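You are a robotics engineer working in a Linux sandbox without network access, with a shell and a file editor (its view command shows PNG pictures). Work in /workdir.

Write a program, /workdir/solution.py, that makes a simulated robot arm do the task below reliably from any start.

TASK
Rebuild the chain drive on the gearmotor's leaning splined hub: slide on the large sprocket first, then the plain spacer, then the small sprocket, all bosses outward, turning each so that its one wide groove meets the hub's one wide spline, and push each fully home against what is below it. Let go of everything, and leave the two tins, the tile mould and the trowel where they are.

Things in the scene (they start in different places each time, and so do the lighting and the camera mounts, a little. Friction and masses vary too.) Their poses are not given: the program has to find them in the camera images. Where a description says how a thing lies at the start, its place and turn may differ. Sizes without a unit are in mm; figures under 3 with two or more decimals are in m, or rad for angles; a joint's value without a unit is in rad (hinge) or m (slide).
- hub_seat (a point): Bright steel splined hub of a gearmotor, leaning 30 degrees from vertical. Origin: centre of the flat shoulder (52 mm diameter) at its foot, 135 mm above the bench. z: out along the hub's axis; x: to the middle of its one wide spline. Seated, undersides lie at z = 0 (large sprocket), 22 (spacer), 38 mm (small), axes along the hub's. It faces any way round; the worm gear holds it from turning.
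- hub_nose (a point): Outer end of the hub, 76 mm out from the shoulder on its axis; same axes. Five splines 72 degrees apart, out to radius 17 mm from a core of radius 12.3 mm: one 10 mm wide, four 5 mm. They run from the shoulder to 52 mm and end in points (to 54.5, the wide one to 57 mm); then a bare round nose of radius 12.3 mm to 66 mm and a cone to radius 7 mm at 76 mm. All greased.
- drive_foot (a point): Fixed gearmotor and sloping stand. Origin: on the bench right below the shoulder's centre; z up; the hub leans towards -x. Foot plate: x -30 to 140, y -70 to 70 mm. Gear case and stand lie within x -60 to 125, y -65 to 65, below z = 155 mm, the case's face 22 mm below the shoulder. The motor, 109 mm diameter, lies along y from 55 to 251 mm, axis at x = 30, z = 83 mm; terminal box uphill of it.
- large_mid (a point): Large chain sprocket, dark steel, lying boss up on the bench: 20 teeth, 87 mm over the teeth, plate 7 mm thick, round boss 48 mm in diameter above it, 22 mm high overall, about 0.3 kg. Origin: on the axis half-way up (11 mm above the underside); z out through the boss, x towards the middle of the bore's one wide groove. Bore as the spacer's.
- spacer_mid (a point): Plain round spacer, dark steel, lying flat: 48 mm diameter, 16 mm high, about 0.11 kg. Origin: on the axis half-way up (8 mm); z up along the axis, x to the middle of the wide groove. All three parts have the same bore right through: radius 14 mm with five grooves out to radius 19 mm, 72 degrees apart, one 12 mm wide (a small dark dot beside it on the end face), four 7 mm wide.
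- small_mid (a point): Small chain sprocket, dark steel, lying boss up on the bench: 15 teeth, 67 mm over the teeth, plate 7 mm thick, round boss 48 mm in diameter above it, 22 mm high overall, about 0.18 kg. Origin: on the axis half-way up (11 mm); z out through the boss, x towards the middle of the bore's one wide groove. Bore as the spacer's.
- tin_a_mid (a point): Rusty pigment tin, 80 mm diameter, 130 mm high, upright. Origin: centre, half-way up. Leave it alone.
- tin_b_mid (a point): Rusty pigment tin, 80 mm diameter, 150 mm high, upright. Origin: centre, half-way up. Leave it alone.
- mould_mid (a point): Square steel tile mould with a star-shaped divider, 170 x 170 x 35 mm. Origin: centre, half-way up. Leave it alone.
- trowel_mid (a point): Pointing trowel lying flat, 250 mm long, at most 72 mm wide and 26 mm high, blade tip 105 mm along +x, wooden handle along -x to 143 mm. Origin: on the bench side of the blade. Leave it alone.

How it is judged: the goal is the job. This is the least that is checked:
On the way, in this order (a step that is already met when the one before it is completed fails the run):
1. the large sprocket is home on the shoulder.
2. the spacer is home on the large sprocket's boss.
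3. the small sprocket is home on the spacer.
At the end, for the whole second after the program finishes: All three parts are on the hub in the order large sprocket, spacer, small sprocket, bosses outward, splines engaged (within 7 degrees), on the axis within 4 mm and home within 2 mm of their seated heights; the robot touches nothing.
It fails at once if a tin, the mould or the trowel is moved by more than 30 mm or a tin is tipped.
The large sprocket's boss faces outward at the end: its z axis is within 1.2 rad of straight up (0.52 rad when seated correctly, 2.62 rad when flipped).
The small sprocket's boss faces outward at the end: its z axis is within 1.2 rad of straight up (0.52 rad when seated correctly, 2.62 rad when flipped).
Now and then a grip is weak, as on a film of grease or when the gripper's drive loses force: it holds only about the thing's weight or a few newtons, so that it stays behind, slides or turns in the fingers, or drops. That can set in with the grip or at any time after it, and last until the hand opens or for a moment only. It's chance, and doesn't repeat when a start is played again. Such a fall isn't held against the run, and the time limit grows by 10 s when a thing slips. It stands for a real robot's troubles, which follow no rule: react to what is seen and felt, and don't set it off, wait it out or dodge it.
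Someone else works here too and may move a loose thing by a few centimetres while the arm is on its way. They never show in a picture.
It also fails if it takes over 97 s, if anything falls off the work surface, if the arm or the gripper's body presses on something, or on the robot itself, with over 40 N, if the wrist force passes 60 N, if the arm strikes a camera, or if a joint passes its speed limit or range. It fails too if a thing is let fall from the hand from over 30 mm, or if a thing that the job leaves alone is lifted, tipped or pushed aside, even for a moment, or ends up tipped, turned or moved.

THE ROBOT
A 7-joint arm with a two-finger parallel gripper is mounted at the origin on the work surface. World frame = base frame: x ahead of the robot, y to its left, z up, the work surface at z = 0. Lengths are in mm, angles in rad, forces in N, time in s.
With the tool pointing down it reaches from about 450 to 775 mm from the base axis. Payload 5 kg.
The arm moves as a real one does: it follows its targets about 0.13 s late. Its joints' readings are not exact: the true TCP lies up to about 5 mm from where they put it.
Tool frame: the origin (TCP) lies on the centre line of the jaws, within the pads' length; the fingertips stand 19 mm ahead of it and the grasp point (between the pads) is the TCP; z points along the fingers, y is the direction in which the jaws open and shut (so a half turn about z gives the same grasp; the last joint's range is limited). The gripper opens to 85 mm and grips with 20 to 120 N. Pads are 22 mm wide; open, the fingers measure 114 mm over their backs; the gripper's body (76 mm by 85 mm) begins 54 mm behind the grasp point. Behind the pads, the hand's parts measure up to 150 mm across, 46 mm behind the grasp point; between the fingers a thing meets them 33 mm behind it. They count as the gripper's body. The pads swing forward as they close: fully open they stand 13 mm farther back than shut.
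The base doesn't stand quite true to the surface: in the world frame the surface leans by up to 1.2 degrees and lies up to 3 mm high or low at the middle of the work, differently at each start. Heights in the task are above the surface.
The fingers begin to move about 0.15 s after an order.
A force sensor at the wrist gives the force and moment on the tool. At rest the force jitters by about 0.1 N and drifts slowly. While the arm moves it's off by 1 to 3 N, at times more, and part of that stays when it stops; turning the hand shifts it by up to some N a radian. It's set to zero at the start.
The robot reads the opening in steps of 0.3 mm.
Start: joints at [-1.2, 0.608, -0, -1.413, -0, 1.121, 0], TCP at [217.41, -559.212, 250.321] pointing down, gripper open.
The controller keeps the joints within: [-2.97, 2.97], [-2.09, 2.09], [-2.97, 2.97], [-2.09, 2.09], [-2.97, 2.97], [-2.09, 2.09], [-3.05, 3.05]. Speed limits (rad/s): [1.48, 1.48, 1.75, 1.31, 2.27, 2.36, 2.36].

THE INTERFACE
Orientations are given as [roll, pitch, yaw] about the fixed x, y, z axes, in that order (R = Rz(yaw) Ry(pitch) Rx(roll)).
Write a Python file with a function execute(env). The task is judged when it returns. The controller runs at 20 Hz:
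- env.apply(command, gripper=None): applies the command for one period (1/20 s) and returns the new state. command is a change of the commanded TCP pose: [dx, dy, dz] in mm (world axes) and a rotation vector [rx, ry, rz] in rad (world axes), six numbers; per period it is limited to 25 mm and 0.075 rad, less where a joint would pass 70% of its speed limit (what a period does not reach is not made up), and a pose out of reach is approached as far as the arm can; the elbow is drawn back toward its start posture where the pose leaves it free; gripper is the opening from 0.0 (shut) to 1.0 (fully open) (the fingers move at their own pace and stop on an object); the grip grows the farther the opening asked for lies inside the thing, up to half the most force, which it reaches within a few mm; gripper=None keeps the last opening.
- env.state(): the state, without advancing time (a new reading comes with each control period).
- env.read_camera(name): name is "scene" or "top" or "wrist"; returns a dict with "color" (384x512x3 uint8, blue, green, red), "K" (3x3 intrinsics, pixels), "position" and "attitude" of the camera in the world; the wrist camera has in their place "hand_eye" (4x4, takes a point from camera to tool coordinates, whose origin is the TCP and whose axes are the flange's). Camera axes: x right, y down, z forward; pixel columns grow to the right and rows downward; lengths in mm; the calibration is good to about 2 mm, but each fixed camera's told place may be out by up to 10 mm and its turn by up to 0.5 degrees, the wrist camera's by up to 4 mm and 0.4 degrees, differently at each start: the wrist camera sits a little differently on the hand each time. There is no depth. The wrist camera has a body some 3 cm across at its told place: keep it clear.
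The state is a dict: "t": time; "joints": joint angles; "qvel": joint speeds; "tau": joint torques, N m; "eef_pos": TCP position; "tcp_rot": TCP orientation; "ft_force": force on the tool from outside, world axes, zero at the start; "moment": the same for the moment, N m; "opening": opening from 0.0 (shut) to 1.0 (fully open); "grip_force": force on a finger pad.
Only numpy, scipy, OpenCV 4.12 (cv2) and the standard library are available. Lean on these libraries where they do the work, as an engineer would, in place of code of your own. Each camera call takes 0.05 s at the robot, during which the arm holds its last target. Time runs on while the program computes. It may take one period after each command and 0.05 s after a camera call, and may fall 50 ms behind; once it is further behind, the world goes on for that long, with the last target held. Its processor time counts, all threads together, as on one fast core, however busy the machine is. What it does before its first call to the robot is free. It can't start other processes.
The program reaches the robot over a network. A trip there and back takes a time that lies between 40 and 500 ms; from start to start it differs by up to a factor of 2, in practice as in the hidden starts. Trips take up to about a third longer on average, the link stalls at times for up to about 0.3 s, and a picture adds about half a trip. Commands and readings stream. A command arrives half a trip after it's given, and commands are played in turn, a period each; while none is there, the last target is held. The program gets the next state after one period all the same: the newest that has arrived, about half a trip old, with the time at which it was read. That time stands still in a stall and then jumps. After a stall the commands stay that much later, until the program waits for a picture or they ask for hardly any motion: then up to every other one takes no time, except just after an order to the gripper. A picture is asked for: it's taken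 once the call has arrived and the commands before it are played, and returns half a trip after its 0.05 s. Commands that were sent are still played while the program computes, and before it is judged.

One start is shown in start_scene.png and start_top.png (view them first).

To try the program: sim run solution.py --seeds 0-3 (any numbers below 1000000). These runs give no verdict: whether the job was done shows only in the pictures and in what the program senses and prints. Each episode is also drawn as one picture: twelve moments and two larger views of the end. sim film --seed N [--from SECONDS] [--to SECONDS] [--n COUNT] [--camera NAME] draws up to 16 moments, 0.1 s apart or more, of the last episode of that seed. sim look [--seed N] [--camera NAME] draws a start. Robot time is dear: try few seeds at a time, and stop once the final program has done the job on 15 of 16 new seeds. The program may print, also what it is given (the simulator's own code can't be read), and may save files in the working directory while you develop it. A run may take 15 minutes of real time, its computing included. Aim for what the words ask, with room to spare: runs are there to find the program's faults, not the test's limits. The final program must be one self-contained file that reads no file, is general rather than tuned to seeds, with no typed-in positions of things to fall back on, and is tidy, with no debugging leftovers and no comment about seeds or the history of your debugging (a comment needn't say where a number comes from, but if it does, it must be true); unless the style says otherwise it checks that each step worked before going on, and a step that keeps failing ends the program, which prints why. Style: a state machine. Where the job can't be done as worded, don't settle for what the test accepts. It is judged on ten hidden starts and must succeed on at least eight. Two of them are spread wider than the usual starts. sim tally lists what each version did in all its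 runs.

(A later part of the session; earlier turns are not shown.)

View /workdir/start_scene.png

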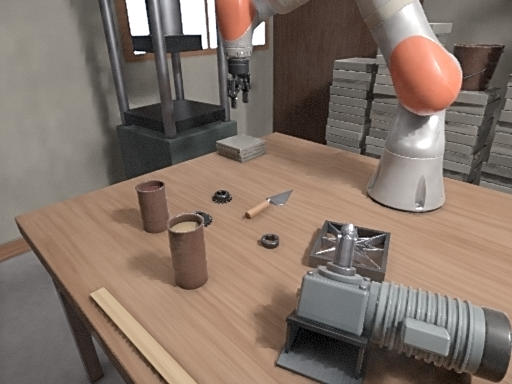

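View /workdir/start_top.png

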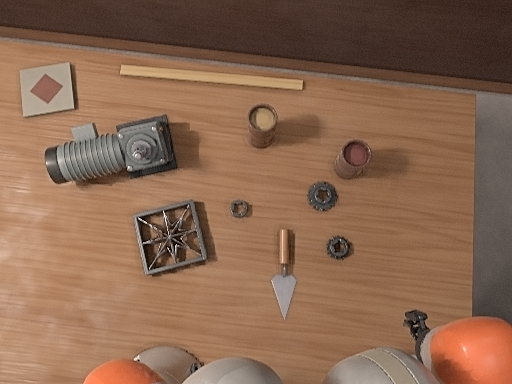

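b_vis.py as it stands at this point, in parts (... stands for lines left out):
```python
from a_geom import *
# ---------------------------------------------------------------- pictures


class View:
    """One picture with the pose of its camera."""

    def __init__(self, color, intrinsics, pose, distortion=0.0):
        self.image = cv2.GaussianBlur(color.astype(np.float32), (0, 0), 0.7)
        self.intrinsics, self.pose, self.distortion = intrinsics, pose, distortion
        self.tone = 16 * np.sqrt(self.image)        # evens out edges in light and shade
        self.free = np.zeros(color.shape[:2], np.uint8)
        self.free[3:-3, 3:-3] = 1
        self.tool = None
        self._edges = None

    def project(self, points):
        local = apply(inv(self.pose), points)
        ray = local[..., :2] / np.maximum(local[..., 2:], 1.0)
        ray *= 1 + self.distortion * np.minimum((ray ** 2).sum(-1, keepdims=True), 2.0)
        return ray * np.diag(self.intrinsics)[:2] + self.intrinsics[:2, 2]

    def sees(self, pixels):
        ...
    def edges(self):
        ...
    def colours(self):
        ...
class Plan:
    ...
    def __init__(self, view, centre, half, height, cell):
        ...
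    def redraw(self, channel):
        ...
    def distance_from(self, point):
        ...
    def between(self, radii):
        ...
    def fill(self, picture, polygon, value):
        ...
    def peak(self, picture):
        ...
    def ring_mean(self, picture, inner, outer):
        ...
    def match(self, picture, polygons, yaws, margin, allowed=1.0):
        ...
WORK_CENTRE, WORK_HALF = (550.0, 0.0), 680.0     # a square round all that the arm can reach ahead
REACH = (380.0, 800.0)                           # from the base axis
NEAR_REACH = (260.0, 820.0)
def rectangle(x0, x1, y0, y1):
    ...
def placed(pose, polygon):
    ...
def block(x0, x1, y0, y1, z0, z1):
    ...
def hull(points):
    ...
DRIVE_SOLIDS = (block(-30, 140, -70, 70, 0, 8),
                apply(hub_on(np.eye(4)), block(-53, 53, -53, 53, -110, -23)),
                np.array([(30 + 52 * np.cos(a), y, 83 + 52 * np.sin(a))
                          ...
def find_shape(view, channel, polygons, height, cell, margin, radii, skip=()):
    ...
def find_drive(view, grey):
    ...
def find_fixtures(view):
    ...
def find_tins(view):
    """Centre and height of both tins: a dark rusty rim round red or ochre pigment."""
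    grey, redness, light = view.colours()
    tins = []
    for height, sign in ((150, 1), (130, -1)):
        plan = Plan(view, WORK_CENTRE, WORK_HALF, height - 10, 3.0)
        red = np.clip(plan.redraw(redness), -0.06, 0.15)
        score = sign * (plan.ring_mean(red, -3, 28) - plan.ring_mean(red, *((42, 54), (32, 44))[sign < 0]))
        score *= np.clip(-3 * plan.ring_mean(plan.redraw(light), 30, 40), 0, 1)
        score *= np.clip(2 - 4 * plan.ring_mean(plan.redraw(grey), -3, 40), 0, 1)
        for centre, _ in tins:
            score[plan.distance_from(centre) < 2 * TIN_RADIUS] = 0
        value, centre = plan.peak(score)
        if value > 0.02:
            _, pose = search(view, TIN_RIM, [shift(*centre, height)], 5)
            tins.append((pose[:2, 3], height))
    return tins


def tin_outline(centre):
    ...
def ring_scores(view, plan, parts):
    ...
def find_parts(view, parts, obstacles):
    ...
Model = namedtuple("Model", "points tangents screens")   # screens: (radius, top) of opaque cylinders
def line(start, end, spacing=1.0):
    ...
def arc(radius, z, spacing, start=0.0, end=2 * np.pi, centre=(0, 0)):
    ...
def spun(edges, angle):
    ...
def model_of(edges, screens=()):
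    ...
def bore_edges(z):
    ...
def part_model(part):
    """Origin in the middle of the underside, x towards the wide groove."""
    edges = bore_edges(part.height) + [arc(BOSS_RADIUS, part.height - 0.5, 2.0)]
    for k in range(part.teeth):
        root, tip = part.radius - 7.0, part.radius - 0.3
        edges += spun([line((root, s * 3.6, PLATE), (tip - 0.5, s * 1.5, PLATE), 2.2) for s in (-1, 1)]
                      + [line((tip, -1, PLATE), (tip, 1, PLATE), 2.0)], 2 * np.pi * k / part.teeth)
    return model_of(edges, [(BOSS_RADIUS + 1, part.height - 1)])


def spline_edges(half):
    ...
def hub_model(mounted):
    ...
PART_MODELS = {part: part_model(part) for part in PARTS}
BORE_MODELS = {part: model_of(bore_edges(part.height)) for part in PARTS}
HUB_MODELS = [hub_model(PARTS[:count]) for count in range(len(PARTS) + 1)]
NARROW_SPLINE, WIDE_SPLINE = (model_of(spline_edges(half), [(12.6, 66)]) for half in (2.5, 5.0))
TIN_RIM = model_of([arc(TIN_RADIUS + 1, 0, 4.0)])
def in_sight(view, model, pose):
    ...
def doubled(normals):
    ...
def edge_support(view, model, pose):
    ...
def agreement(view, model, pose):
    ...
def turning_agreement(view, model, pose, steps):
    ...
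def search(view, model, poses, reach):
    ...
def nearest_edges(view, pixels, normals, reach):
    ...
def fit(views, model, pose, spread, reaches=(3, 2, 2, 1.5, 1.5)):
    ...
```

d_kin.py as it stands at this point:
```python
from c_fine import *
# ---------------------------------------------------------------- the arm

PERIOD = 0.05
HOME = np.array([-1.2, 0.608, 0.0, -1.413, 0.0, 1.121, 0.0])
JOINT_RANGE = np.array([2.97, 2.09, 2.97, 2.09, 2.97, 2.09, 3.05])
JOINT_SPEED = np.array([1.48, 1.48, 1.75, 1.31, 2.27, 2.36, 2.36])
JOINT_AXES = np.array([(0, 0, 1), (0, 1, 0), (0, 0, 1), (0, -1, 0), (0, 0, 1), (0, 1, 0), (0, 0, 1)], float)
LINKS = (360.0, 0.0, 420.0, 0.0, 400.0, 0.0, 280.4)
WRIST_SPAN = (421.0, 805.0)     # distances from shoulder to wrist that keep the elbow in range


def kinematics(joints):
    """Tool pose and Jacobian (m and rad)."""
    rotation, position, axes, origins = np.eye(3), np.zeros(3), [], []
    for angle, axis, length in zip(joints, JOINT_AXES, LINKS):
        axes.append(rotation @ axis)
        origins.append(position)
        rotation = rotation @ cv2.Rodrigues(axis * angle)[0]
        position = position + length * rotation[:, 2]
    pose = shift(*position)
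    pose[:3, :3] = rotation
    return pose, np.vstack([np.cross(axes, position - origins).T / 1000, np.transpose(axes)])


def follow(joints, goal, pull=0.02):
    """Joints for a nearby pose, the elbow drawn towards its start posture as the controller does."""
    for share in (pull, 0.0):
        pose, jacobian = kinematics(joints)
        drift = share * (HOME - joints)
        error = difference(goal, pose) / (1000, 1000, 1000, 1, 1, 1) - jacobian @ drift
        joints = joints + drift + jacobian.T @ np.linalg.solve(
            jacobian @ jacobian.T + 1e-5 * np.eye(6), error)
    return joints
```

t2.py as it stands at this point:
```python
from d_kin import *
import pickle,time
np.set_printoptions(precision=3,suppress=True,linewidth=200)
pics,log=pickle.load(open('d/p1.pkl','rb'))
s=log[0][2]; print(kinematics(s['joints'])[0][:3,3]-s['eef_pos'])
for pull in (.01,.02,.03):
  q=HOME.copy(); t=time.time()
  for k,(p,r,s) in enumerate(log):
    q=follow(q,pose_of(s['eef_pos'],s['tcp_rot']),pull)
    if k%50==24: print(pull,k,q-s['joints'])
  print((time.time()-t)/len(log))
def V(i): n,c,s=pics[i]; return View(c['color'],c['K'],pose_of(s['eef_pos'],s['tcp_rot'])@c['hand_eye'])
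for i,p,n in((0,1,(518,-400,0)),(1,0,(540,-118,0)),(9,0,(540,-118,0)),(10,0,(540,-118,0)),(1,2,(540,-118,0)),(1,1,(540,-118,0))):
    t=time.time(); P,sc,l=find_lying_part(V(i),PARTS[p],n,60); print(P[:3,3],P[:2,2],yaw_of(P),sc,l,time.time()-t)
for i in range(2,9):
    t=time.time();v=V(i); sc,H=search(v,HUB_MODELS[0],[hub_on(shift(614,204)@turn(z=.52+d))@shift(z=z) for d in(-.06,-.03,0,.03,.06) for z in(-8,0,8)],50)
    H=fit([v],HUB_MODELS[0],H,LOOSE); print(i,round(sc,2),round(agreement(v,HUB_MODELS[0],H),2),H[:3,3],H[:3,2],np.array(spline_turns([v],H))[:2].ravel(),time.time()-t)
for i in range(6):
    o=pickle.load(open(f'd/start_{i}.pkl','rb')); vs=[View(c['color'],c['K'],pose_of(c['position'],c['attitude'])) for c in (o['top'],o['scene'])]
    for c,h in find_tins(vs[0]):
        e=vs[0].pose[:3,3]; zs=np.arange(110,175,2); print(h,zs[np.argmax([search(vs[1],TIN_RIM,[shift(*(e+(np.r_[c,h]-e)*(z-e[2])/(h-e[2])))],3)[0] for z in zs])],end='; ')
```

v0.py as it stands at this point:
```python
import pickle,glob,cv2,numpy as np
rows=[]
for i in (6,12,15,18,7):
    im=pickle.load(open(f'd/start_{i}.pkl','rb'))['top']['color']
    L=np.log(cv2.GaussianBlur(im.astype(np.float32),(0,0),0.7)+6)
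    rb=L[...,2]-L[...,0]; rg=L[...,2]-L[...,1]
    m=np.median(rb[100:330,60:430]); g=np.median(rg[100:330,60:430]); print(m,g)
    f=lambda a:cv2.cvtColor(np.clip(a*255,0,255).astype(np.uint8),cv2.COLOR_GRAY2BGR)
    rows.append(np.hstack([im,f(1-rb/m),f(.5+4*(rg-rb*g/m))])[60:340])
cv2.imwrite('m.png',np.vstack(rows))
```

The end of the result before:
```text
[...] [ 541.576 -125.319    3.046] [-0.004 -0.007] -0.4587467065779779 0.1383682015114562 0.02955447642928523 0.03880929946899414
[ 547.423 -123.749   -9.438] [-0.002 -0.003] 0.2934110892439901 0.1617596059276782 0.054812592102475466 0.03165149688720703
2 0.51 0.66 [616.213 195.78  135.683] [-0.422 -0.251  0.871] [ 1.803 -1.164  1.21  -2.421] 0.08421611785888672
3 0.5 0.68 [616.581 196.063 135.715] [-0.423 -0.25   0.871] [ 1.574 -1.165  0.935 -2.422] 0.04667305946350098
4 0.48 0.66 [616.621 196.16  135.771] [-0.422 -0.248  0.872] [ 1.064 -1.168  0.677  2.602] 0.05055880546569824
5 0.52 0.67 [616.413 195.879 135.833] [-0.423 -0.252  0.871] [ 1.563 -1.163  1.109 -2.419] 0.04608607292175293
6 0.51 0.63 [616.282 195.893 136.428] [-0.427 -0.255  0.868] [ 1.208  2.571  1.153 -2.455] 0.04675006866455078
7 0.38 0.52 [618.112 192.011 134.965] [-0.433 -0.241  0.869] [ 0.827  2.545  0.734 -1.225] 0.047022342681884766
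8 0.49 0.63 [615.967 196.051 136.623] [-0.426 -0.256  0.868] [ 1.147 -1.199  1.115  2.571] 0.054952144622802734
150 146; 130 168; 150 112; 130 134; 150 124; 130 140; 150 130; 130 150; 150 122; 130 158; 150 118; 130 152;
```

```bash
cd /workdir; sed -i 's/for height, sign in ((150, 1), (130, -1))/for height, sign in ((130, 1), (150, -1))/' b_vis.py
sed -i 's/    pose\[:3, :3\] = rotation$/    pose[:3, :3] = rotation * (-1, -1, 1)/; s/^WRIST_SPAN.*/WRIST_SPAN = (415.5, 808.0)     # distances from shoulder to wrist that keep the elbow in range/' d_kin.py
cat > e_arm.py <<'E'
from d_kin import *
def wrist_of(pose):
    """From the shoulder to the wrist."""
    return apply(pose, (0, 0, -LINKS[6])) - (0, 0, LINKS[0])


def within_reach(pose, pivot, room=0.0):
    """The pose, leaned about a point as little as brings it within the elbow's range."""
    outward = np.arctan2(pivot[1], pivot[0])
    axis = np.array([-np.sin(outward), np.cos(outward), 0])
    for _ in range(3):
        wrist = wrist_of(pose)
        lack = np.clip(norm(wrist), WRIST_SPAN[0] + room, WRIST_SPAN[1] - room) - norm(wrist)
        if lack == 0:
            break
        lever = np.cross(axis, wrist + (0, 0, LINKS[0]) - pivot) @ wrist / norm(wrist)
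        pose = shift(*pivot) @ turn(*axis * lack / max(lever, 100)) @ shift(*-pivot) @ pose
    return pose


def coordinates(pose):
    """Radius, bearing and height of the TCP, the tool's lean, and its twist from the bearing.
    Paths that are straight in these never wind the last joint past half a turn."""
    x, y, z = pose[:3, 3]
    across = np.array([pose[1, 2], -pose[0, 2]])
    lean = across * tilt_of(pose) / (norm(across) + 1e-12)
    bearing = np.arctan2(y, x)
    return np.array([np.hypot(x, y), bearing, z, *lean, wrap(yaw_of(turn(*-lean) @ pose) - bearing)])


def pose_at(coords):
    radius, bearing, z, lean_x, lean_y, twist = coords
    pose = (shift(radius * np.cos(bearing), radius * np.sin(bearing), z)
            @ turn(lean_x, lean_y) @ turn(z=bearing + twist) @ FLIP)
    wrist = wrist_of(pose)
    return shift(*wrist * (np.clip(norm(wrist), *WRIST_SPAN) / norm(wrist) - 1)) @ pose


class Arm:
    """Keeps the commanded pose and streams smooth moves to it."""

    def __init__(self, env):
        self.env = env
        self.state = env.state()
        self.target = self.pose()

    def pose(self):
        return pose_of(self.state["eef_pos"], self.state["tcp_rot"])

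    def force(self):
        return np.asarray(self.state["ft_force"])

    def gap(self):
        return 85.0 * self.state["opening"]

    def step(self, target, gap=None):
        self.state = self.env.apply(difference(target, self.target), None if gap is None else gap / 85.0)
        self.target = target

    def move(self, *poses, speed=450.0, blend=6, gap=None, stop=None):
        """Go through the poses, rounding the corners.  False if `stop` ended the move early."""
        corners = [coordinates(pose) for pose in (self.target, *poses)]
        path, times, joints = [corners[0]], [0.0], follow(self.state["joints"], self.target, 0.0)
        for start, end, limit in zip(corners, corners[1:], np.broadcast_to(speed, len(poses))):
            length = norm((end - start)[:3] * (1, max(start[0], end[0]), 1))
            angle = norm((end - start)[3:] + (0, 0, end[1] - start[1]))
            count = 1 + int(length / 25 + angle / 0.2)
            for coords in np.linspace(start, end, count + 1)[1:]:
                before, joints = joints, follow(joints, pose_at(coords))
                path.append(coords)
                times.append(times[-1] + max(length / limit / count, angle / 1.4 / count,
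                                             np.max(abs(joints - before) / JOINT_SPEED) / 0.58))
        clock = np.arange(1 - blend, np.ceil(times[-1] / PERIOD) + blend) * PERIOD
        samples = np.column_stack([np.interp(clock, times, column) for column in np.transpose(path)])
        for index in range(1, len(samples) - blend + 1):
            self.step(pose_at(samples[index:index + blend].mean(0)), gap if index == 1 else None)
            if stop and stop():
                return False
        return True

    def settle(self, tolerance=0.25):
        """Wait until the arm has arrived; if it has come to rest elsewhere, carry on from there."""
        resting = 0
        for _ in range(40):
            before, then = self.pose(), self.state["t"]
            self.step(self.target)
            if separation(self.pose(), self.target) < tolerance:
                return
            if self.state["t"] > then:
                resting = resting + 1 if separation(self.pose(), before) < 0.1 else 0
            if resting >= 6:
                break
        self.target = self.pose()


def separation(a, b):
    """Distance between two poses, a turn counted at a lever of 150 mm."""
    return norm(difference(a, b) * (1, 1, 1, 150, 150, 150))


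E
cat > p2b.py <<'E'
from e_arm import *
import pickle
def execute(env):
    np.set_printoptions(precision=2,suppress=True,linewidth=200)
    arm=Arm(env); pics=[]
    def pic(n):
        arm.settle(.1); c=env.read_camera('wrist'); arm.state=s=env.state(); pics.append((n,c,s)); print(n,s['t'],s['joints'])
        return View(c['color'],c['K'],arm.pose()@c['hand_eye'])
    pic('start')
    c=np.array([552,-124,4.]); B=shift(*c)@turn(z=-.2)
    arm.move(B@shift(z=220)@FLIP); pic('L')
    for yaw,x,y,z,tx,ty in [(0,0,0,60,0,0),(0,-80,0,70,0,0),(0,-60,90,80,0,0),(0,-60,-50,80,0,0),(0,-20,0,100,.3,0),(0,-20,0,100,0,.3),(-1.5,0,0,60,0,0),(-2.8,0,0,60,0,0),(1.5,0,0,60,0,0),(0,0,0,60,0,0)]:
        arm.move(B@turn(tx,ty)@turn(z=yaw)@shift(x,y,z)@FLIP); v=pic('L')
    P,sc,l=find_lying_part(v,PARTS[0],c,40); print(P,sc)
    arm.move(shift(*P[:3,3])@shift(z=33)@turn(z=-.2)@FLIP,gap=62); pic('low')
    f0=arm.force()
    for i in range(120):
        arm.step(shift(z=-.25)@arm.target); f=arm.force()-f0
        if f[2]>1: print(arm.state['t'],arm.target[2,3].round(2),arm.pose()[:3,3],f,arm.gap())
        if f[2]>14: break
    for i in range(14):
        arm.step(arm.target); print(arm.state['t'],arm.target[2,3].round(2),arm.pose()[:3,3],arm.force()-f0,arm.gap())
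    arm.move(shift(z=6)@arm.target); pic('low')
    for i in range(18):
        arm.step(arm.target,36); print(arm.state['t'],arm.gap(),arm.state['grip_force'],arm.force()-f0)
    pic('held'); arm.move(shift(z=60)@arm.target); pic('held'); print(arm.force()-f0)
    pickle.dump(pics,open('d/p2.pkl','wb'))
E
cat > build.sh <<'E'
out=$1; shift; cat "$@" | grep -vE '^from [a-h]_[a-z]+ import \*' > $out
E
sh build.sh p2.py a_geom.py b_vis.py c_fine.py d_kin.py e_arm.py p2b.py; python3 t2.py | head -30; sim run p2.py --seeds 1
```

```text
[-0. -0.  0.]
0.01 24 [-0.004  0.     0.005 -0.    -0.004  0.     0.003]
0.01 74 [-0.067  0.008  0.086  0.    -0.053  0.005  0.043]
0.01 124 [-0.094  0.022  0.114 -0.    -0.208  0.006  0.19 ]
0.01 174 [-0.118  0.024  0.148 -0.    -0.214  0.009  0.186]
0.01 224 [-0.213  0.081  0.289 -0.    -0.383  0.066  0.313]
0.01 274 [-0.388  0.075  0.491 -0.    -0.555  0.025  0.467]
0.01 324 [-0.447  0.015  0.565 -0.    -0.316  0.001  0.257]
0.01 374 [-0.216  0.01   0.306  0.    -0.328  0.01   0.242]
0.01 424 [-0.167  0.01   0.237  0.    -0.254  0.01   0.187]
0.0003841639684399529
0.02 24 [-0.004  0.     0.005 -0.    -0.003  0.     0.002]
0.02 74 [-0.068  0.008  0.088  0.    -0.053  0.005  0.044]
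0.02 124 [-0.096  0.023  0.117 -0.    -0.213  0.006  0.194]
0.02 174 [-0.116  0.024  0.146 -0.    -0.211  0.008  0.183]
0.02 224 [-0.216  0.083  0.295 -0.    -0.39   0.068  0.319]
0.02 274 [-0.394  0.077  0.499 -0.    -0.565  0.027  0.475]
0.02 324 [-0.454  0.016  0.573 -0.    -0.321  0.001  0.261]
0.02 374 [-0.212  0.009  0.301  0.    -0.322  0.01   0.238]
0.02 424 [-0.159  0.009  0.225  0.    -0.241  0.009  0.178]
0.00035669042470869324
0.03 24 [-0.004  0.     0.005 -0.    -0.003  0.     0.002]
0.03 74 [-0.069  0.008  0.09   0.    -0.055  0.005  0.045]
0.03 124 [-0.097  0.023  0.118 -0.    -0.215  0.006  0.196]
0.03 174 [-0.115  0.023  0.144 -0.    -0.208  0.008  0.18 ]
0.03 224 [-0.219  0.085  0.299 -0.    -0.396  0.069  0.323]
0.03 274 [-0.397  0.078  0.503 -0.    -0.569  0.027  0.478]
0.03 324 [-0.457  0.017  0.577 -0.    -0.323  0.001  0.263]
0.03 374 [-0.207  0.009  0.294  0.    -0.314  0.009  0.232]
0.03 424 [-0.154  0.008  0.218  0.    -0.234  0.008  0.173]
seed 1: ran (29.1 s)
  peaks (forces smoothed over 0.04 s; joint_speed as a share of its limit): {'wrist_N': 44.59, 'joint_speed': 0.57}
  printed:
    start 0.1667 [-1.2   0.61  0.   -1.41 -0.    1.12 -0.  ]
    L 2.3417 [-0.37  0.58  0.22 -1.56 -0.14  1.02  0.08]
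    L 3.5583 [-0.3   0.82  0.12 -1.62 -0.13  0.71  0.08]
    L 4.7167 [-0.29  0.68  0.09 -1.87 -0.1   0.59  0.06]
    L 5.8167 [-0.1   0.7   0.06 -1.79 -0.07  0.65  0.21]
    L 7.0417 [-0.36  0.69  0.05 -1.8  -0.05  0.65 -0.08]
    L 8.225 [-0.59  0.78  0.24 -1.64  0.17  0.81 -0.34]
    L 9.5417 [-0.24  0.93  0.03 -1.27 -0.03  1.24  0.  ]
    L 11.5167 [-0.07  0.83 -0.21 -1.62  0.23  0.72  1.31]
    L 13.3 [ 0.02  0.85 -0.34 -1.62  0.38  0.74  2.5 ]
    L 17.325 [-0.52  0.86  0.43 -1.62 -0.47  0.76 -1.18]
    L 19.2583 [-0.21  0.81 -0.02 -1.62  0.02  0.71 -0.04]
    [[   0.44    0.9     0.02  552.01]
     [  -0.9     0.44   -0.   -124.58]
     [  -0.01   -0.01    1.      4.71]
     [   0.      0.      0.      1.  ]] 0.5978117840017814
    low 20.175 [-0.21  0.86 -0.02 -1.61  0.02  0.66 -0.04]
    23.4667 21.21 [ 552.02 -124.6    22.35] [-0.97  0.51  7.4 ] 62.07786885245902
    23.5167 20.96 [ 552.04 -124.61   22.24] [-3.19  1.25 16.13] 62.07786885245902
    23.575 20.96 [ 552.05 -124.61   22.13] [-5.91  2.01 26.01] 62.07786885245902
    23.625 20.96 [ 552.16 -124.65   22.08] [-6.12  1.8  32.36] 62.07786885245902
    23.675 20.96 [ 552.27 -124.66   22.01] [-7.81  2.28 39.13] 62.07786885245902
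    23.725 20.96 [ 552.31 -124.67   21.98] [-8.38  2.5  41.75] 62.07786885245902
    23.775 20.96 [ 552.35 -124.67   21.97] [-8.47  2.59 42.94] 62.07786885245902
    23.825 20.96 [ 552.37 -124.69   21.97] [-8.25  2.39 43.45] 62.07786885245902
    23.875 20.96 [ 552.39 -124.69   21.97] [-8.53  2.63 43.67] 62.07786885245902
    23.9167 20.96 [ 552.39 -124.69   21.97] [-8.63  2.43 43.57] 62.07786885245902
    23.975 20.96 [ 552.39 -124.69   21.97] [-8.54  2.39 43.55] 62.07786885245902
    24.025 20.96 [ 552.39 -124.69   21.97] [-8.55  2.61 43.69] 62.07786885245902
    24.075 20.96 [ 552.39 -124.69   21.97] [-8.73  2.56 43.67] 62.07786885245902
    24.125 20.96 [ 552.39 -124.69   21.96] [-8.6   2.42 43.84] 62.07786885245902
    24.175 20.96 [ 552.39 -124.69   21.97] [-8.63  2.51 43.92] 62.07786885245902
    24.225 20.96 [ 552.38 -124.68   21.96] [-8.64  2.63 43.72] 62.07786885245902
    low 25.05 [-0.22  0.88 -0.   -1.61  0.    0.65 -0.02]
    25.0833 62.07786885245902 0.0 [0.43 0.34 0.12]
    25.15 62.07786885245902 0.0 [0.12 0.11 0.16]
    25.2 62.07786885245902 0.0 [0.23 0.19 0.1 ]
    25.225 62.07786885245902 0.0 [0.06 0.11 0.08]
    25.3 59.71299765807962 0.0 [ 0.23  0.22 -0.04]
    25.35 52.618384074941446 2.594850962050259 [-0.66 -2.06  3.04]
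    25.4 45.819379391100696 57.55165474489331 [-9.46  1.73 41.78]
    25.45 45.819379391100696 58.59025223180652 [-3.34  0.56 17.83]
    25.5 45.819379391100696 58.604496717453 [-3.44  0.5  18.29]
    25.5417 45.819379391100696 58.604580480605364 [-3.37  0.53 18.22]
    25.6 45.819379391100696 58.604344725608826 [-3.34  0.75 18.31]
    25.6417 45.819379391100696 58.604666478931904 [-3.27  0.57 18.34]
    25.7 45.819379391100696 58.60409455373883 [-3.3   0.6  18.24]
    25.75 45.819379391100696 58.603869304060936 [-3.34  0.73 18.26]
    25.7917 45.819379391100696 58.604001961648464 [-3.3   0.61 18.1 ]
    25.85 45.819379391100696 58.60377537086606 [-3.14  0.77 18.25]
    25.9 45.819379391100696 58.603627011179924 [-3.36  0.69 18.39]
    25.95 45.819379391100696 58.60339544713497 [-3.29  0.79 18.38]
    held 26.4417 [-0.22  0.88 -0.   -1.61  0.    0.65 -0.02]
    held 27.7667 [-0.22  0.77 -0.   -1.62  0.    0.75 -0.02]
    [-0.    0.09 -3.51]
seed 1 drawn, picture: /workdir/pics/film_24_1.png
1 run
```

```bash
cd /workdir; python3 - <<'E'
s=open('d_kin.py').read()
s=s.replace("drift = share * (HOME - joints)","drift = -share * joints * (0, 0, 1, 0, 0, 0, 0)").replace("pull=0.02","pull=0.04")
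open('d_kin.py','w').write(s)
s=open('t2.py').read().replace("(.01,.02,.03)","(.03,.04)"); open('t2.py','w').write(s)
E
python3 t2.py | head -21
cat > p3b.py <<'E'
from e_arm import *
import pickle
def execute(env):
    np.set_printoptions(precision=2,suppress=True,linewidth=200)
    arm=Arm(env); B=shift(552,-124.6,4.7)@turn(z=-.2)
    arm.move(B@shift(z=220)@FLIP,B@shift(z=24)@FLIP,gap=62); arm.settle(); f0=arm.force()
    def show(x): print(x,arm.state['t'],round(arm.gap(),1),round(arm.state['grip_force'],1),arm.target[2,3].round(2),arm.pose()[2,3].round(2),arm.force()-f0)
    for g in (54,51,50,49,48.5,48,47.5,47,46.5,46,45,44,43,45,46,47,47.5,48,47):
        for i in range(7): arm.step(arm.target,g)
        show(g)
    arm.move(shift(z=5)@arm.target); arm.settle(); show('up')
    arm.move(shift(z=-4.5)@arm.target); arm.settle()
    for i in range(32):
        arm.step(shift(z=-.1)@arm.target); show(i)
        if (arm.force()-f0)[2]>35: break
    arm.move(shift(z=5)@arm.target)
E
sh build.sh p3.py a_geom.py b_vis.py c_fine.py d_kin.py e_arm.py p3b.py; sim run p3.py --seeds 1
cat > cal.py <<'E'
from e_arm import *
import pickle
from scipy.optimize import least_squares
np.set_printoptions(precision=4,suppress=True,linewidth=200)
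pics=pickle.load(open('d/p1.pkl','rb'))[0]+pickle.load(open('d/p2.pkl','rb'))
obs=[];init={}
for n,c,s in pics:
    v=View(c['color'],c['K'],pose_of(s['eef_pos'],s['tcp_rot'])@c['hand_eye'])
    if n=='hub':
        m=HUB_MODELS[0]; P=fit([v],m,search(v,m,[hub_on(shift(616,196)@turn(z=.53))],20)[1],LOOSE); k=0
    elif n in('L','large','large_hi'):
        m=PART_MODELS[PARTS[0]]; P,sc,l=find_lying_part(v,PARTS[0],(552,-124,4),30); P=fit([v],m,P,LOOSE); k=1; print(P[:3,3],P[:2,2],yaw_of(P),sc,l)
    else: continue
    init[k]=P; seen,px,nn=in_sight(v,m,P); e,w=nearest_edges(v,px,nn,1.5); obs.append((k,m.points[seen],px+nn*e[:,None],nn,np.sqrt(w),s['joints'],v,seen))
K=c['K'];HE=c['hand_eye']
def res(x,pr):
    out=[]
    for k,p,px,nn,w,q,v,_ in obs:
        v.pose=kinematics(q+x[22:29])[0]@displaced(HE,x[:6]); v.intrinsics=K+[[x[6],0,x[7]],[0,x[6],x[8]],[0,0,0]]; v.distortion=x[9]
        out.append(((v.project(apply(displaced(init[k],x[10+6*k:16+6*k]),p))-px)*nn).sum(1)*w)
    return np.concatenate(out+[x/pr])
for intr in ([1e-4]*3+[1e-6],[1e-4]*3+[1],[20,20,20,1]):
    pr=np.r_[[30]*3,[.1]*3,intr,[100]*12,[.005]*7]
    s=least_squares(res,np.zeros(29),args=(pr,),loss='soft_l1',f_scale=.4,x_scale='jac'); print(s.cost,s.x[:10],s.x[22:])
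# mean residual by feature
res(s.x,pr); m=PART_MODELS[PARTS[0]]; acc=[[] for _ in m.points]
for k,p,px,nn,w,q,v,seen in obs:
    if k:
        P=displaced(init[1],s.x[16:22]); d=((v.project(apply(P,p))-px)*nn).sum(1)*norm(v.pose[:3,3]-P[:3,3])/349
        for i,e in zip(np.nonzero(seen)[0],d): acc[i].append(e)
a=np.array([np.mean(e) for e in acc]); r=norm(m.points[:,:2],axis=1).round(1)
for rr in (14,19,24): print(rr,a[r==rr].mean())
print(a[-140:].reshape(20,7).mean(0))
E
python3 cal.py
```

```text
[-0. -0.  0.]
0.03 24 [-0.001  0.     0.001 -0.    -0.001  0.     0.001]
0.03 74 [-0.011  0.001  0.015 -0.    -0.009  0.001  0.007]
0.03 124 [ 0.039 -0.007 -0.047 -0.     0.081  0.    -0.074]
0.03 174 [ 0.08  -0.011 -0.099 -0.     0.135  0.001 -0.118]
0.03 224 [ 0.06  -0.014 -0.078  0.     0.103 -0.008 -0.087]
0.03 274 [ 0.047 -0.003 -0.058 -0.     0.057  0.003 -0.048]
0.03 324 [ 0.065  0.007 -0.083 -0.     0.047  0.005 -0.038]
0.03 374 [ 0.051  0.005 -0.073 -0.     0.078  0.005 -0.057]
0.03 424 [ 0.047  0.002 -0.066 -0.     0.071  0.003 -0.052]
0.00036482072212326697
0.04 24 [ 0. -0. -0. -0.  0. -0. -0.]
0.04 74 [ 0.003 -0.    -0.003 -0.     0.002 -0.    -0.002]
0.04 124 [ 0.072 -0.013 -0.086 -0.     0.146  0.001 -0.133]
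0.04 174 [ 0.13  -0.016 -0.159 -0.     0.215  0.004 -0.187]
0.04 224 [ 0.115 -0.024 -0.148  0.     0.194 -0.012 -0.164]
0.04 274 [ 0.118 -0.005 -0.143 -0.     0.14   0.01  -0.118]
0.04 324 [ 0.093  0.01  -0.119 -0.     0.067  0.008 -0.054]
0.04 374 [ 0.042  0.004 -0.06  -0.     0.064  0.004 -0.047]
0.04 424 [ 0.032  0.001 -0.045 -0.     0.048  0.002 -0.035]
0.0003747811339830569
seed 1: ran (12.86 s)
  peaks (forces smoothed over 0.04 s; joint_speed as a share of its limit): {'wrist_N': 36.63, 'joint_speed': 0.47}
  printed:
    54 2.7083 54.1 0.0 28.7 28.7 [-0.29  0.15  0.24]
    51 3.0667 51.1 0.0 28.7 28.71 [-0.42  0.15  0.19]
    50 3.4167 50.0 0.1 28.7 28.71 [-0.3   0.18  0.47]
    49 3.7667 49.1 0.2 28.7 28.71 [-0.5   0.02  0.1 ]
    48.5 4.1167 48.5 0.3 28.7 28.72 [-0.57 -0.19  0.58]
    48 4.475 48.2 2.2 28.7 28.74 [-0.82 -0.09  1.52]
    47.5 4.8167 47.6 7.9 28.7 28.79 [-1.39  0.39  3.69]
    47 5.15 47.3 14.8 28.7 28.84 [-2.15  0.44  6.51]
    46.5 5.5167 47.0 22.5 28.7 28.89 [-2.84  0.46  9.12]
    46 5.8583 46.7 30.8 28.7 28.95 [-3.37  0.68 11.14]
    45 6.2167 46.1 48.3 28.7 29.06 [-4.51  0.98 16.08]
    44 6.5583 45.5 58.4 28.7 29.12 [-4.63  0.79 18.66]
    43 6.9167 45.5 58.4 28.7 29.12 [-4.85  1.14 18.51]
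    45 7.2667 45.5 58.4 28.7 29.12 [-4.64  1.1  18.49]
    46 7.6083 46.1 42.9 28.7 29.02 [-3.15  0.84 13.47]
    47 7.9583 47.0 19.6 28.7 28.86 [-0.73 -0.01  5.48]
    47.5 8.3167 47.6 9.9 28.7 28.79 [-0.04 -0.12  2.39]
    48 8.6667 47.9 2.5 28.7 28.72 [-0.05  0.04  0.3 ]
    47 9.0167 47.3 14.8 28.7 28.81 [-1.01  0.33  4.44]
    up 9.6 47.3 14.7 33.7 33.48 [-0.03  0.02 -2.79]
    0 10.2083 47.3 14.7 29.1 29.21 [ 0.09 -0.27 -2.65]
    1 10.2583 47.3 14.7 29.0 29.15 [ 0.16 -0.22 -2.85]
    2 10.3167 47.3 14.7 28.9 29.12 [ 0.15 -0.41 -2.82]
    3 10.3667 47.3 14.7 28.8 29.07 [ 0.06 -0.39 -2.97]
    4 10.4167 47.3 14.7 28.7 29.0 [ 0.15 -0.2  -2.83]
    5 10.4667 47.3 14.8 28.6 28.92 [-0.07 -0.15 -1.28]
    6 10.5167 47.3 15.0 28.5 28.87 [-0.64 -0.07  1.96]
    7 10.5667 47.3 15.2 28.4 28.83 [-1.23  0.22  4.13]
    8 10.6083 47.3 15.4 28.3 28.8 [-1.57  0.35  6.46]
    9 10.6667 47.3 15.6 28.2 28.75 [-2.31  0.5   9.62]
    10 10.7167 47.3 15.7 28.1 28.71 [-2.96  0.47 12.13]
    11 10.7667 47.3 15.9 28.0 28.68 [-3.29  0.52 14.73]
    12 10.8167 47.3 16.1 27.9 28.64 [-3.85  0.86 17.48]
    13 10.8667 47.3 16.3 27.8 28.61 [-4.47  0.96 19.95]
    14 10.9083 47.3 16.4 27.7 28.57 [-4.65  1.05 22.29]
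    15 10.9583 47.3 16.6 27.6 28.53 [-5.2   1.35 24.93]
    16 11.0167 47.3 16.8 27.5 28.49 [-5.94  1.38 28.07]
    17 11.0667 47.3 17.0 27.4 28.45 [-6.46  1.51 30.63]
    18 11.1083 47.3 17.2 27.3 28.42 [-6.87  1.74 33.01]
    19 11.1667 47.3 17.4 27.2 28.38 [-7.37  1.55 36.  ]
seed 1 drawn, picture: /workdir/pics/film_25_1.png
1 run
[ 551.5574 -124.664     2.9956] [0.0475 0.0286] -1.106634693999314 0.5558025731432761 0.16778018130980799
[ 552.0699 -124.1417    4.3367] [0.0242 0.0038] -1.1079727134200452 0.591868284481189 0.18733784732995512
[ 552.773  -124.2986    4.9615] [0.0191 0.0015] -1.1075842006004302 0.6185530997882436 0.21635125508276432
[ 552.5724 -124.5516    7.2821] [0.0174 0.0049] -1.1028794426096697 0.5285246437263863 0.17971278945418978
[ 552.419  -124.7379    5.2558] [0.0202 0.0001] -1.1105967705759046 0.6074484403717285 0.20731699314592267
[ 551.3452 -124.5922    4.6086] [0.0306 0.0049] -1.10801263548456 0.6047104144916544 0.2051898036335717
[ 552.0343 -123.1149    3.9394] [ 0.0038 -0.0342] -1.0996814636914742 0.6105464137596064 0.20609776027758303
[ 551.5317 -125.1298    5.0752] [0.0212 0.0066] -1.1089614531995529 0.6396569522454648 0.20167015905254437
[ 551.3503 -125.2445    3.9187] [ 0.0189 -0.0059] -1.0945774898221405 0.6183683371160197 0.22117407151243829
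[ 553.2873 -125.0305    5.9934] [ 0.0086 -0.0011] -1.1122347207436574 0.5619259744439058 0.14693250186445178
[ 555.1341 -125.1468    3.2013] [ 0.0239 -0.0047] -1.1066120773237076 0.6431557912718299 0.22732898332339913
[ 554.2959 -129.0716    4.865 ] [0.0092 0.0043] -1.1067492811750657 0.7227094540556326 0.27413988140450274
[ 550.3995 -129.063     3.8709] [ 0.0212 -0.0075] -1.1021223077078937 0.6153870185404814 0.22459803801172862
[ 552.1201 -124.5526    4.8235] [ 0.016  -0.0026] -1.112863414279879 0.6007331127678059 0.19334408016491406
604.5467235191757 [ 1.6683  1.8016  0.9067 -0.0027  0.0014 -0.0001 -0.      0.     -0.     -0.    ] [ 0.      0.0055 -0.004   0.0004  0.0012  0.0005  0.    ]
594.3590091329331 [ 1.6349  1.8983  1.4697 -0.0022  0.0008  0.0001 -0.     -0.     -0.     -0.0111] [ 0.      0.005  -0.0036  0.0005  0.0011 -0.0001  0.    ]
585.5137729165069 [ 1.4834  1.775   2.1109 -0.0004  0.0078 -0.0002 -1.4201 -0.8169 -2.6971 -0.0077] [ 0.      0.0044 -0.0035 -0.0002  0.0016  0.      0.    ]
14 0.13537617480110697
19 0.059369733791973245
24 -0.012293634094082365
[ 0.1642  0.2129  0.1948 -0.2375 -0.2235 -0.2211  0.1943]
```

```bash
cd /workdir; python3 - <<'E'
s=open('b_vis.py').read()
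s=s.replace(", pose, distortion=0.0)",", pose)").replace("self.pose, self.distortion = intrinsics, pose, distortion","self.pose = intrinsics, pose")
s=s.replace("        ray *= 1 + self.distortion * np.minimum((ray ** 2).sum(-1, keepdims=True), 2.0)\n","")
s=s.replace("part.radius - 0.3","part.radius - 0.1").replace("s * 3.6","s * 3.8").replace("s * 1.5","s * 1.65")
open('b_vis.py','w').write(s)
s=open('d_kin.py').read().replace("pull=0.04","pull=0.023"); open('d_kin.py','w').write(s)
E
cat > t3.py <<'E'
from e_arm import *
import pickle
np.set_printoptions(precision=2,suppress=True,linewidth=200)
def pads(z,y,x=11,t=7.5):
    return [e for s in(-1,1) for e in (line((x,s*(y+1.5),z),(x,s*(y+t-1.5),z),.4),line((x-3,s*y,z),(3-x,s*y,z)),line((-x,s*y,z-3),(-x,s*y,z-22)),line((x,s*(y+t),z-1.5),(x,s*(y+t),z-8),.7))]
E_=pads(1,42.6); M=model_of(E_); idx=np.concatenate([[k]*len(e[0]) for k,e in enumerate(E_)])
T=[];ims=[];R=[]
for i in range(20):
    c=pickle.load(open(f'd/start_{i}.pkl','rb'))['wrist']; v=View(c['color'],c['K'],c['hand_eye'])
    sc,P=search(v,M,[shift(z=z) for z in np.arange(-7,7.1,.7)],20); P=fit([v],M,P,(9,9,9,1e-4,1e-4,.005))
    seen,px,n=in_sight(v,M,P); e,w=nearest_edges(v,px,n,2); r=np.array([np.median(e[idx[seen]==k]) for k in range(8)]); R.append(r)
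    print(i,P[:3,3],round(np.degrees(yaw_of(P)),2),round(agreement(v,M,P),2),r,c['hand_eye'][:3,3]); T.append(P[:3,3])
    im=cv2.resize(c['color'],None,fx=4,fy=4,interpolation=cv2.INTER_CUBIC)
    for p in px: cv2.circle(im,tuple(((p+.5)*4).astype(int)),1,(0,255,0),-1)
    ims.append(im[1000:1480,520:1900])
print(np.mean(T,0),np.std(T,0),np.median(R,0),T[1]-np.mean(T,0))
p=pickle.load(open('d/p2.pkl','rb'))
ims[2]=cv2.resize(p[-1][1]['color'],None,fx=4,fy=4,interpolation=cv2.INTER_CUBIC)[660:,520:1900]
cv2.imwrite('m.png',np.vstack(ims[1:3]))
E
python3 t3.py
```

View /workdir/m.png

```text
0 [-3.14  1.67  0.13] -0.15 0.68 [ 0.04 -0.04 -1.54  1.27 -0.03 -0.19  0.43 -0.39] [  77.91  -15.35 -124.68]
1 [-3.22 -2.3   1.84] -0.15 0.71 [-0.14 -0.23 -1.96  0.37 -0.08 -0.27  0.42  0.88] [  77.91  -15.35 -124.68]
2 [-4.74  0.99  2.82] 0.05 0.74 [-0.4  -0.25  0.87  0.27 -0.59 -0.36  0.35  0.74] [  77.91  -15.34 -124.68]
3 [-0.79  0.58 -0.27] -0.04 0.74 [-0.04 -0.05 -1.77  1.11  0.11  0.23  0.21 -0.19] [  77.91  -15.35 -124.68]
4 [-0.52  0.51  4.88] -0.2 0.74 [ 0.09  0.02 -1.52  0.83 -0.04 -1.64  0.3   0.06] [  77.91  -15.35 -124.68]
5 [1.24 1.33 4.22] -0.1 0.73 [-0.1  -0.16 -1.79  0.68 -1.06 -0.41  0.19  0.33] [  77.91  -15.34 -124.68]
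6 [-1.56  1.47 -0.56] -0.14 0.74 [ 0.1   0.04 -1.5   0.89 -0.15 -0.17  0.36  1.15] [  77.91  -15.35 -124.68]
7 [-1.38 -0.44  0.62] -0.21 0.68 [-0.32 -0.51  0.67  0.21  0.24 -1.1  -0.   -0.14] [  77.91  -15.34 -124.68]
8 [-2.37 -1.01  1.61] -0.2 0.68 [-0.16 -0.39  1.03  0.26 -1.6  -0.35  0.44 -0.01] [  77.91  -15.34 -124.68]
9 [-1.57  2.05  1.45] -0.07 0.72 [-0.11 -0.16 -1.85  0.4  -0.26 -0.41  0.52  0.8 ] [  77.92  -15.34 -124.68]
10 [-3.57 -2.21  3.64] -0.14 0.77 [ 0.09  0.03 -1.35  1.11 -0.18 -1.11  1.03  0.19] [  77.91  -15.35 -124.68]
11 [-4.78  1.49  3.68] -0.13 0.71 [-0.19 -0.32  1.03  0.5  -1.07 -0.33  0.19  0.56] [  77.91  -15.34 -124.68]
12 [-0.05  0.01 -0.39] 0.0 0.77 [ 0.02  0.06 -1.53  0.99 -0.23 -0.41  0.33  0.57] [  77.91  -15.35 -124.68]
13 [-1.66  2.47  0.66] -0.03 0.74 [-0.19 -0.27 -1.87  0.41 -0.78 -0.3   0.36  0.66] [  77.92  -15.34 -124.68]
14 [-3.63  1.35  2.07] -0.08 0.68 [-0.26 -0.28 -1.76  0.24 -0.22 -0.22  1.02  1.37] [  77.91  -15.35 -124.68]
15 [-0.97 -3.18  0.08] -0.03 0.69 [-0.14 -0.13 -1.82  0.15 -0.16 -0.23  0.34  0.89] [  77.91  -15.35 -124.68]
16 [-3.55 -0.12  0.01] -0.02 0.7 [-0.18 -0.18  0.61  0.13 -0.34 -0.73  0.25  0.21] [  77.91  -15.34 -124.68]
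17 [ 0.79 -0.27  0.08] 0.01 0.71 [-0.33 -0.32  0.49  0.28 -0.78 -0.31  0.21  0.55] [  77.91  -15.34 -124.68]
18 [-3.69  0.91 -0.71] 0.11 0.74 [-0.13 -0.11 -1.76  0.7  -0.54 -0.26  0.23  0.6 ] [  77.91  -15.34 -124.68]
19 [-2.72 -1.65  3.06] -0.2 0.71 [-0.03 -0.19  0.49  0.03 -1.81 -0.07 -0.12  0.12] [  77.92  -15.34 -124.68]
[-2.1   0.18  1.44] [1.68 1.53 1.71] [-0.13 -0.17 -1.53  0.4  -0.24 -0.32  0.33  0.56] [-1.12 -2.48  0.4 ]
```

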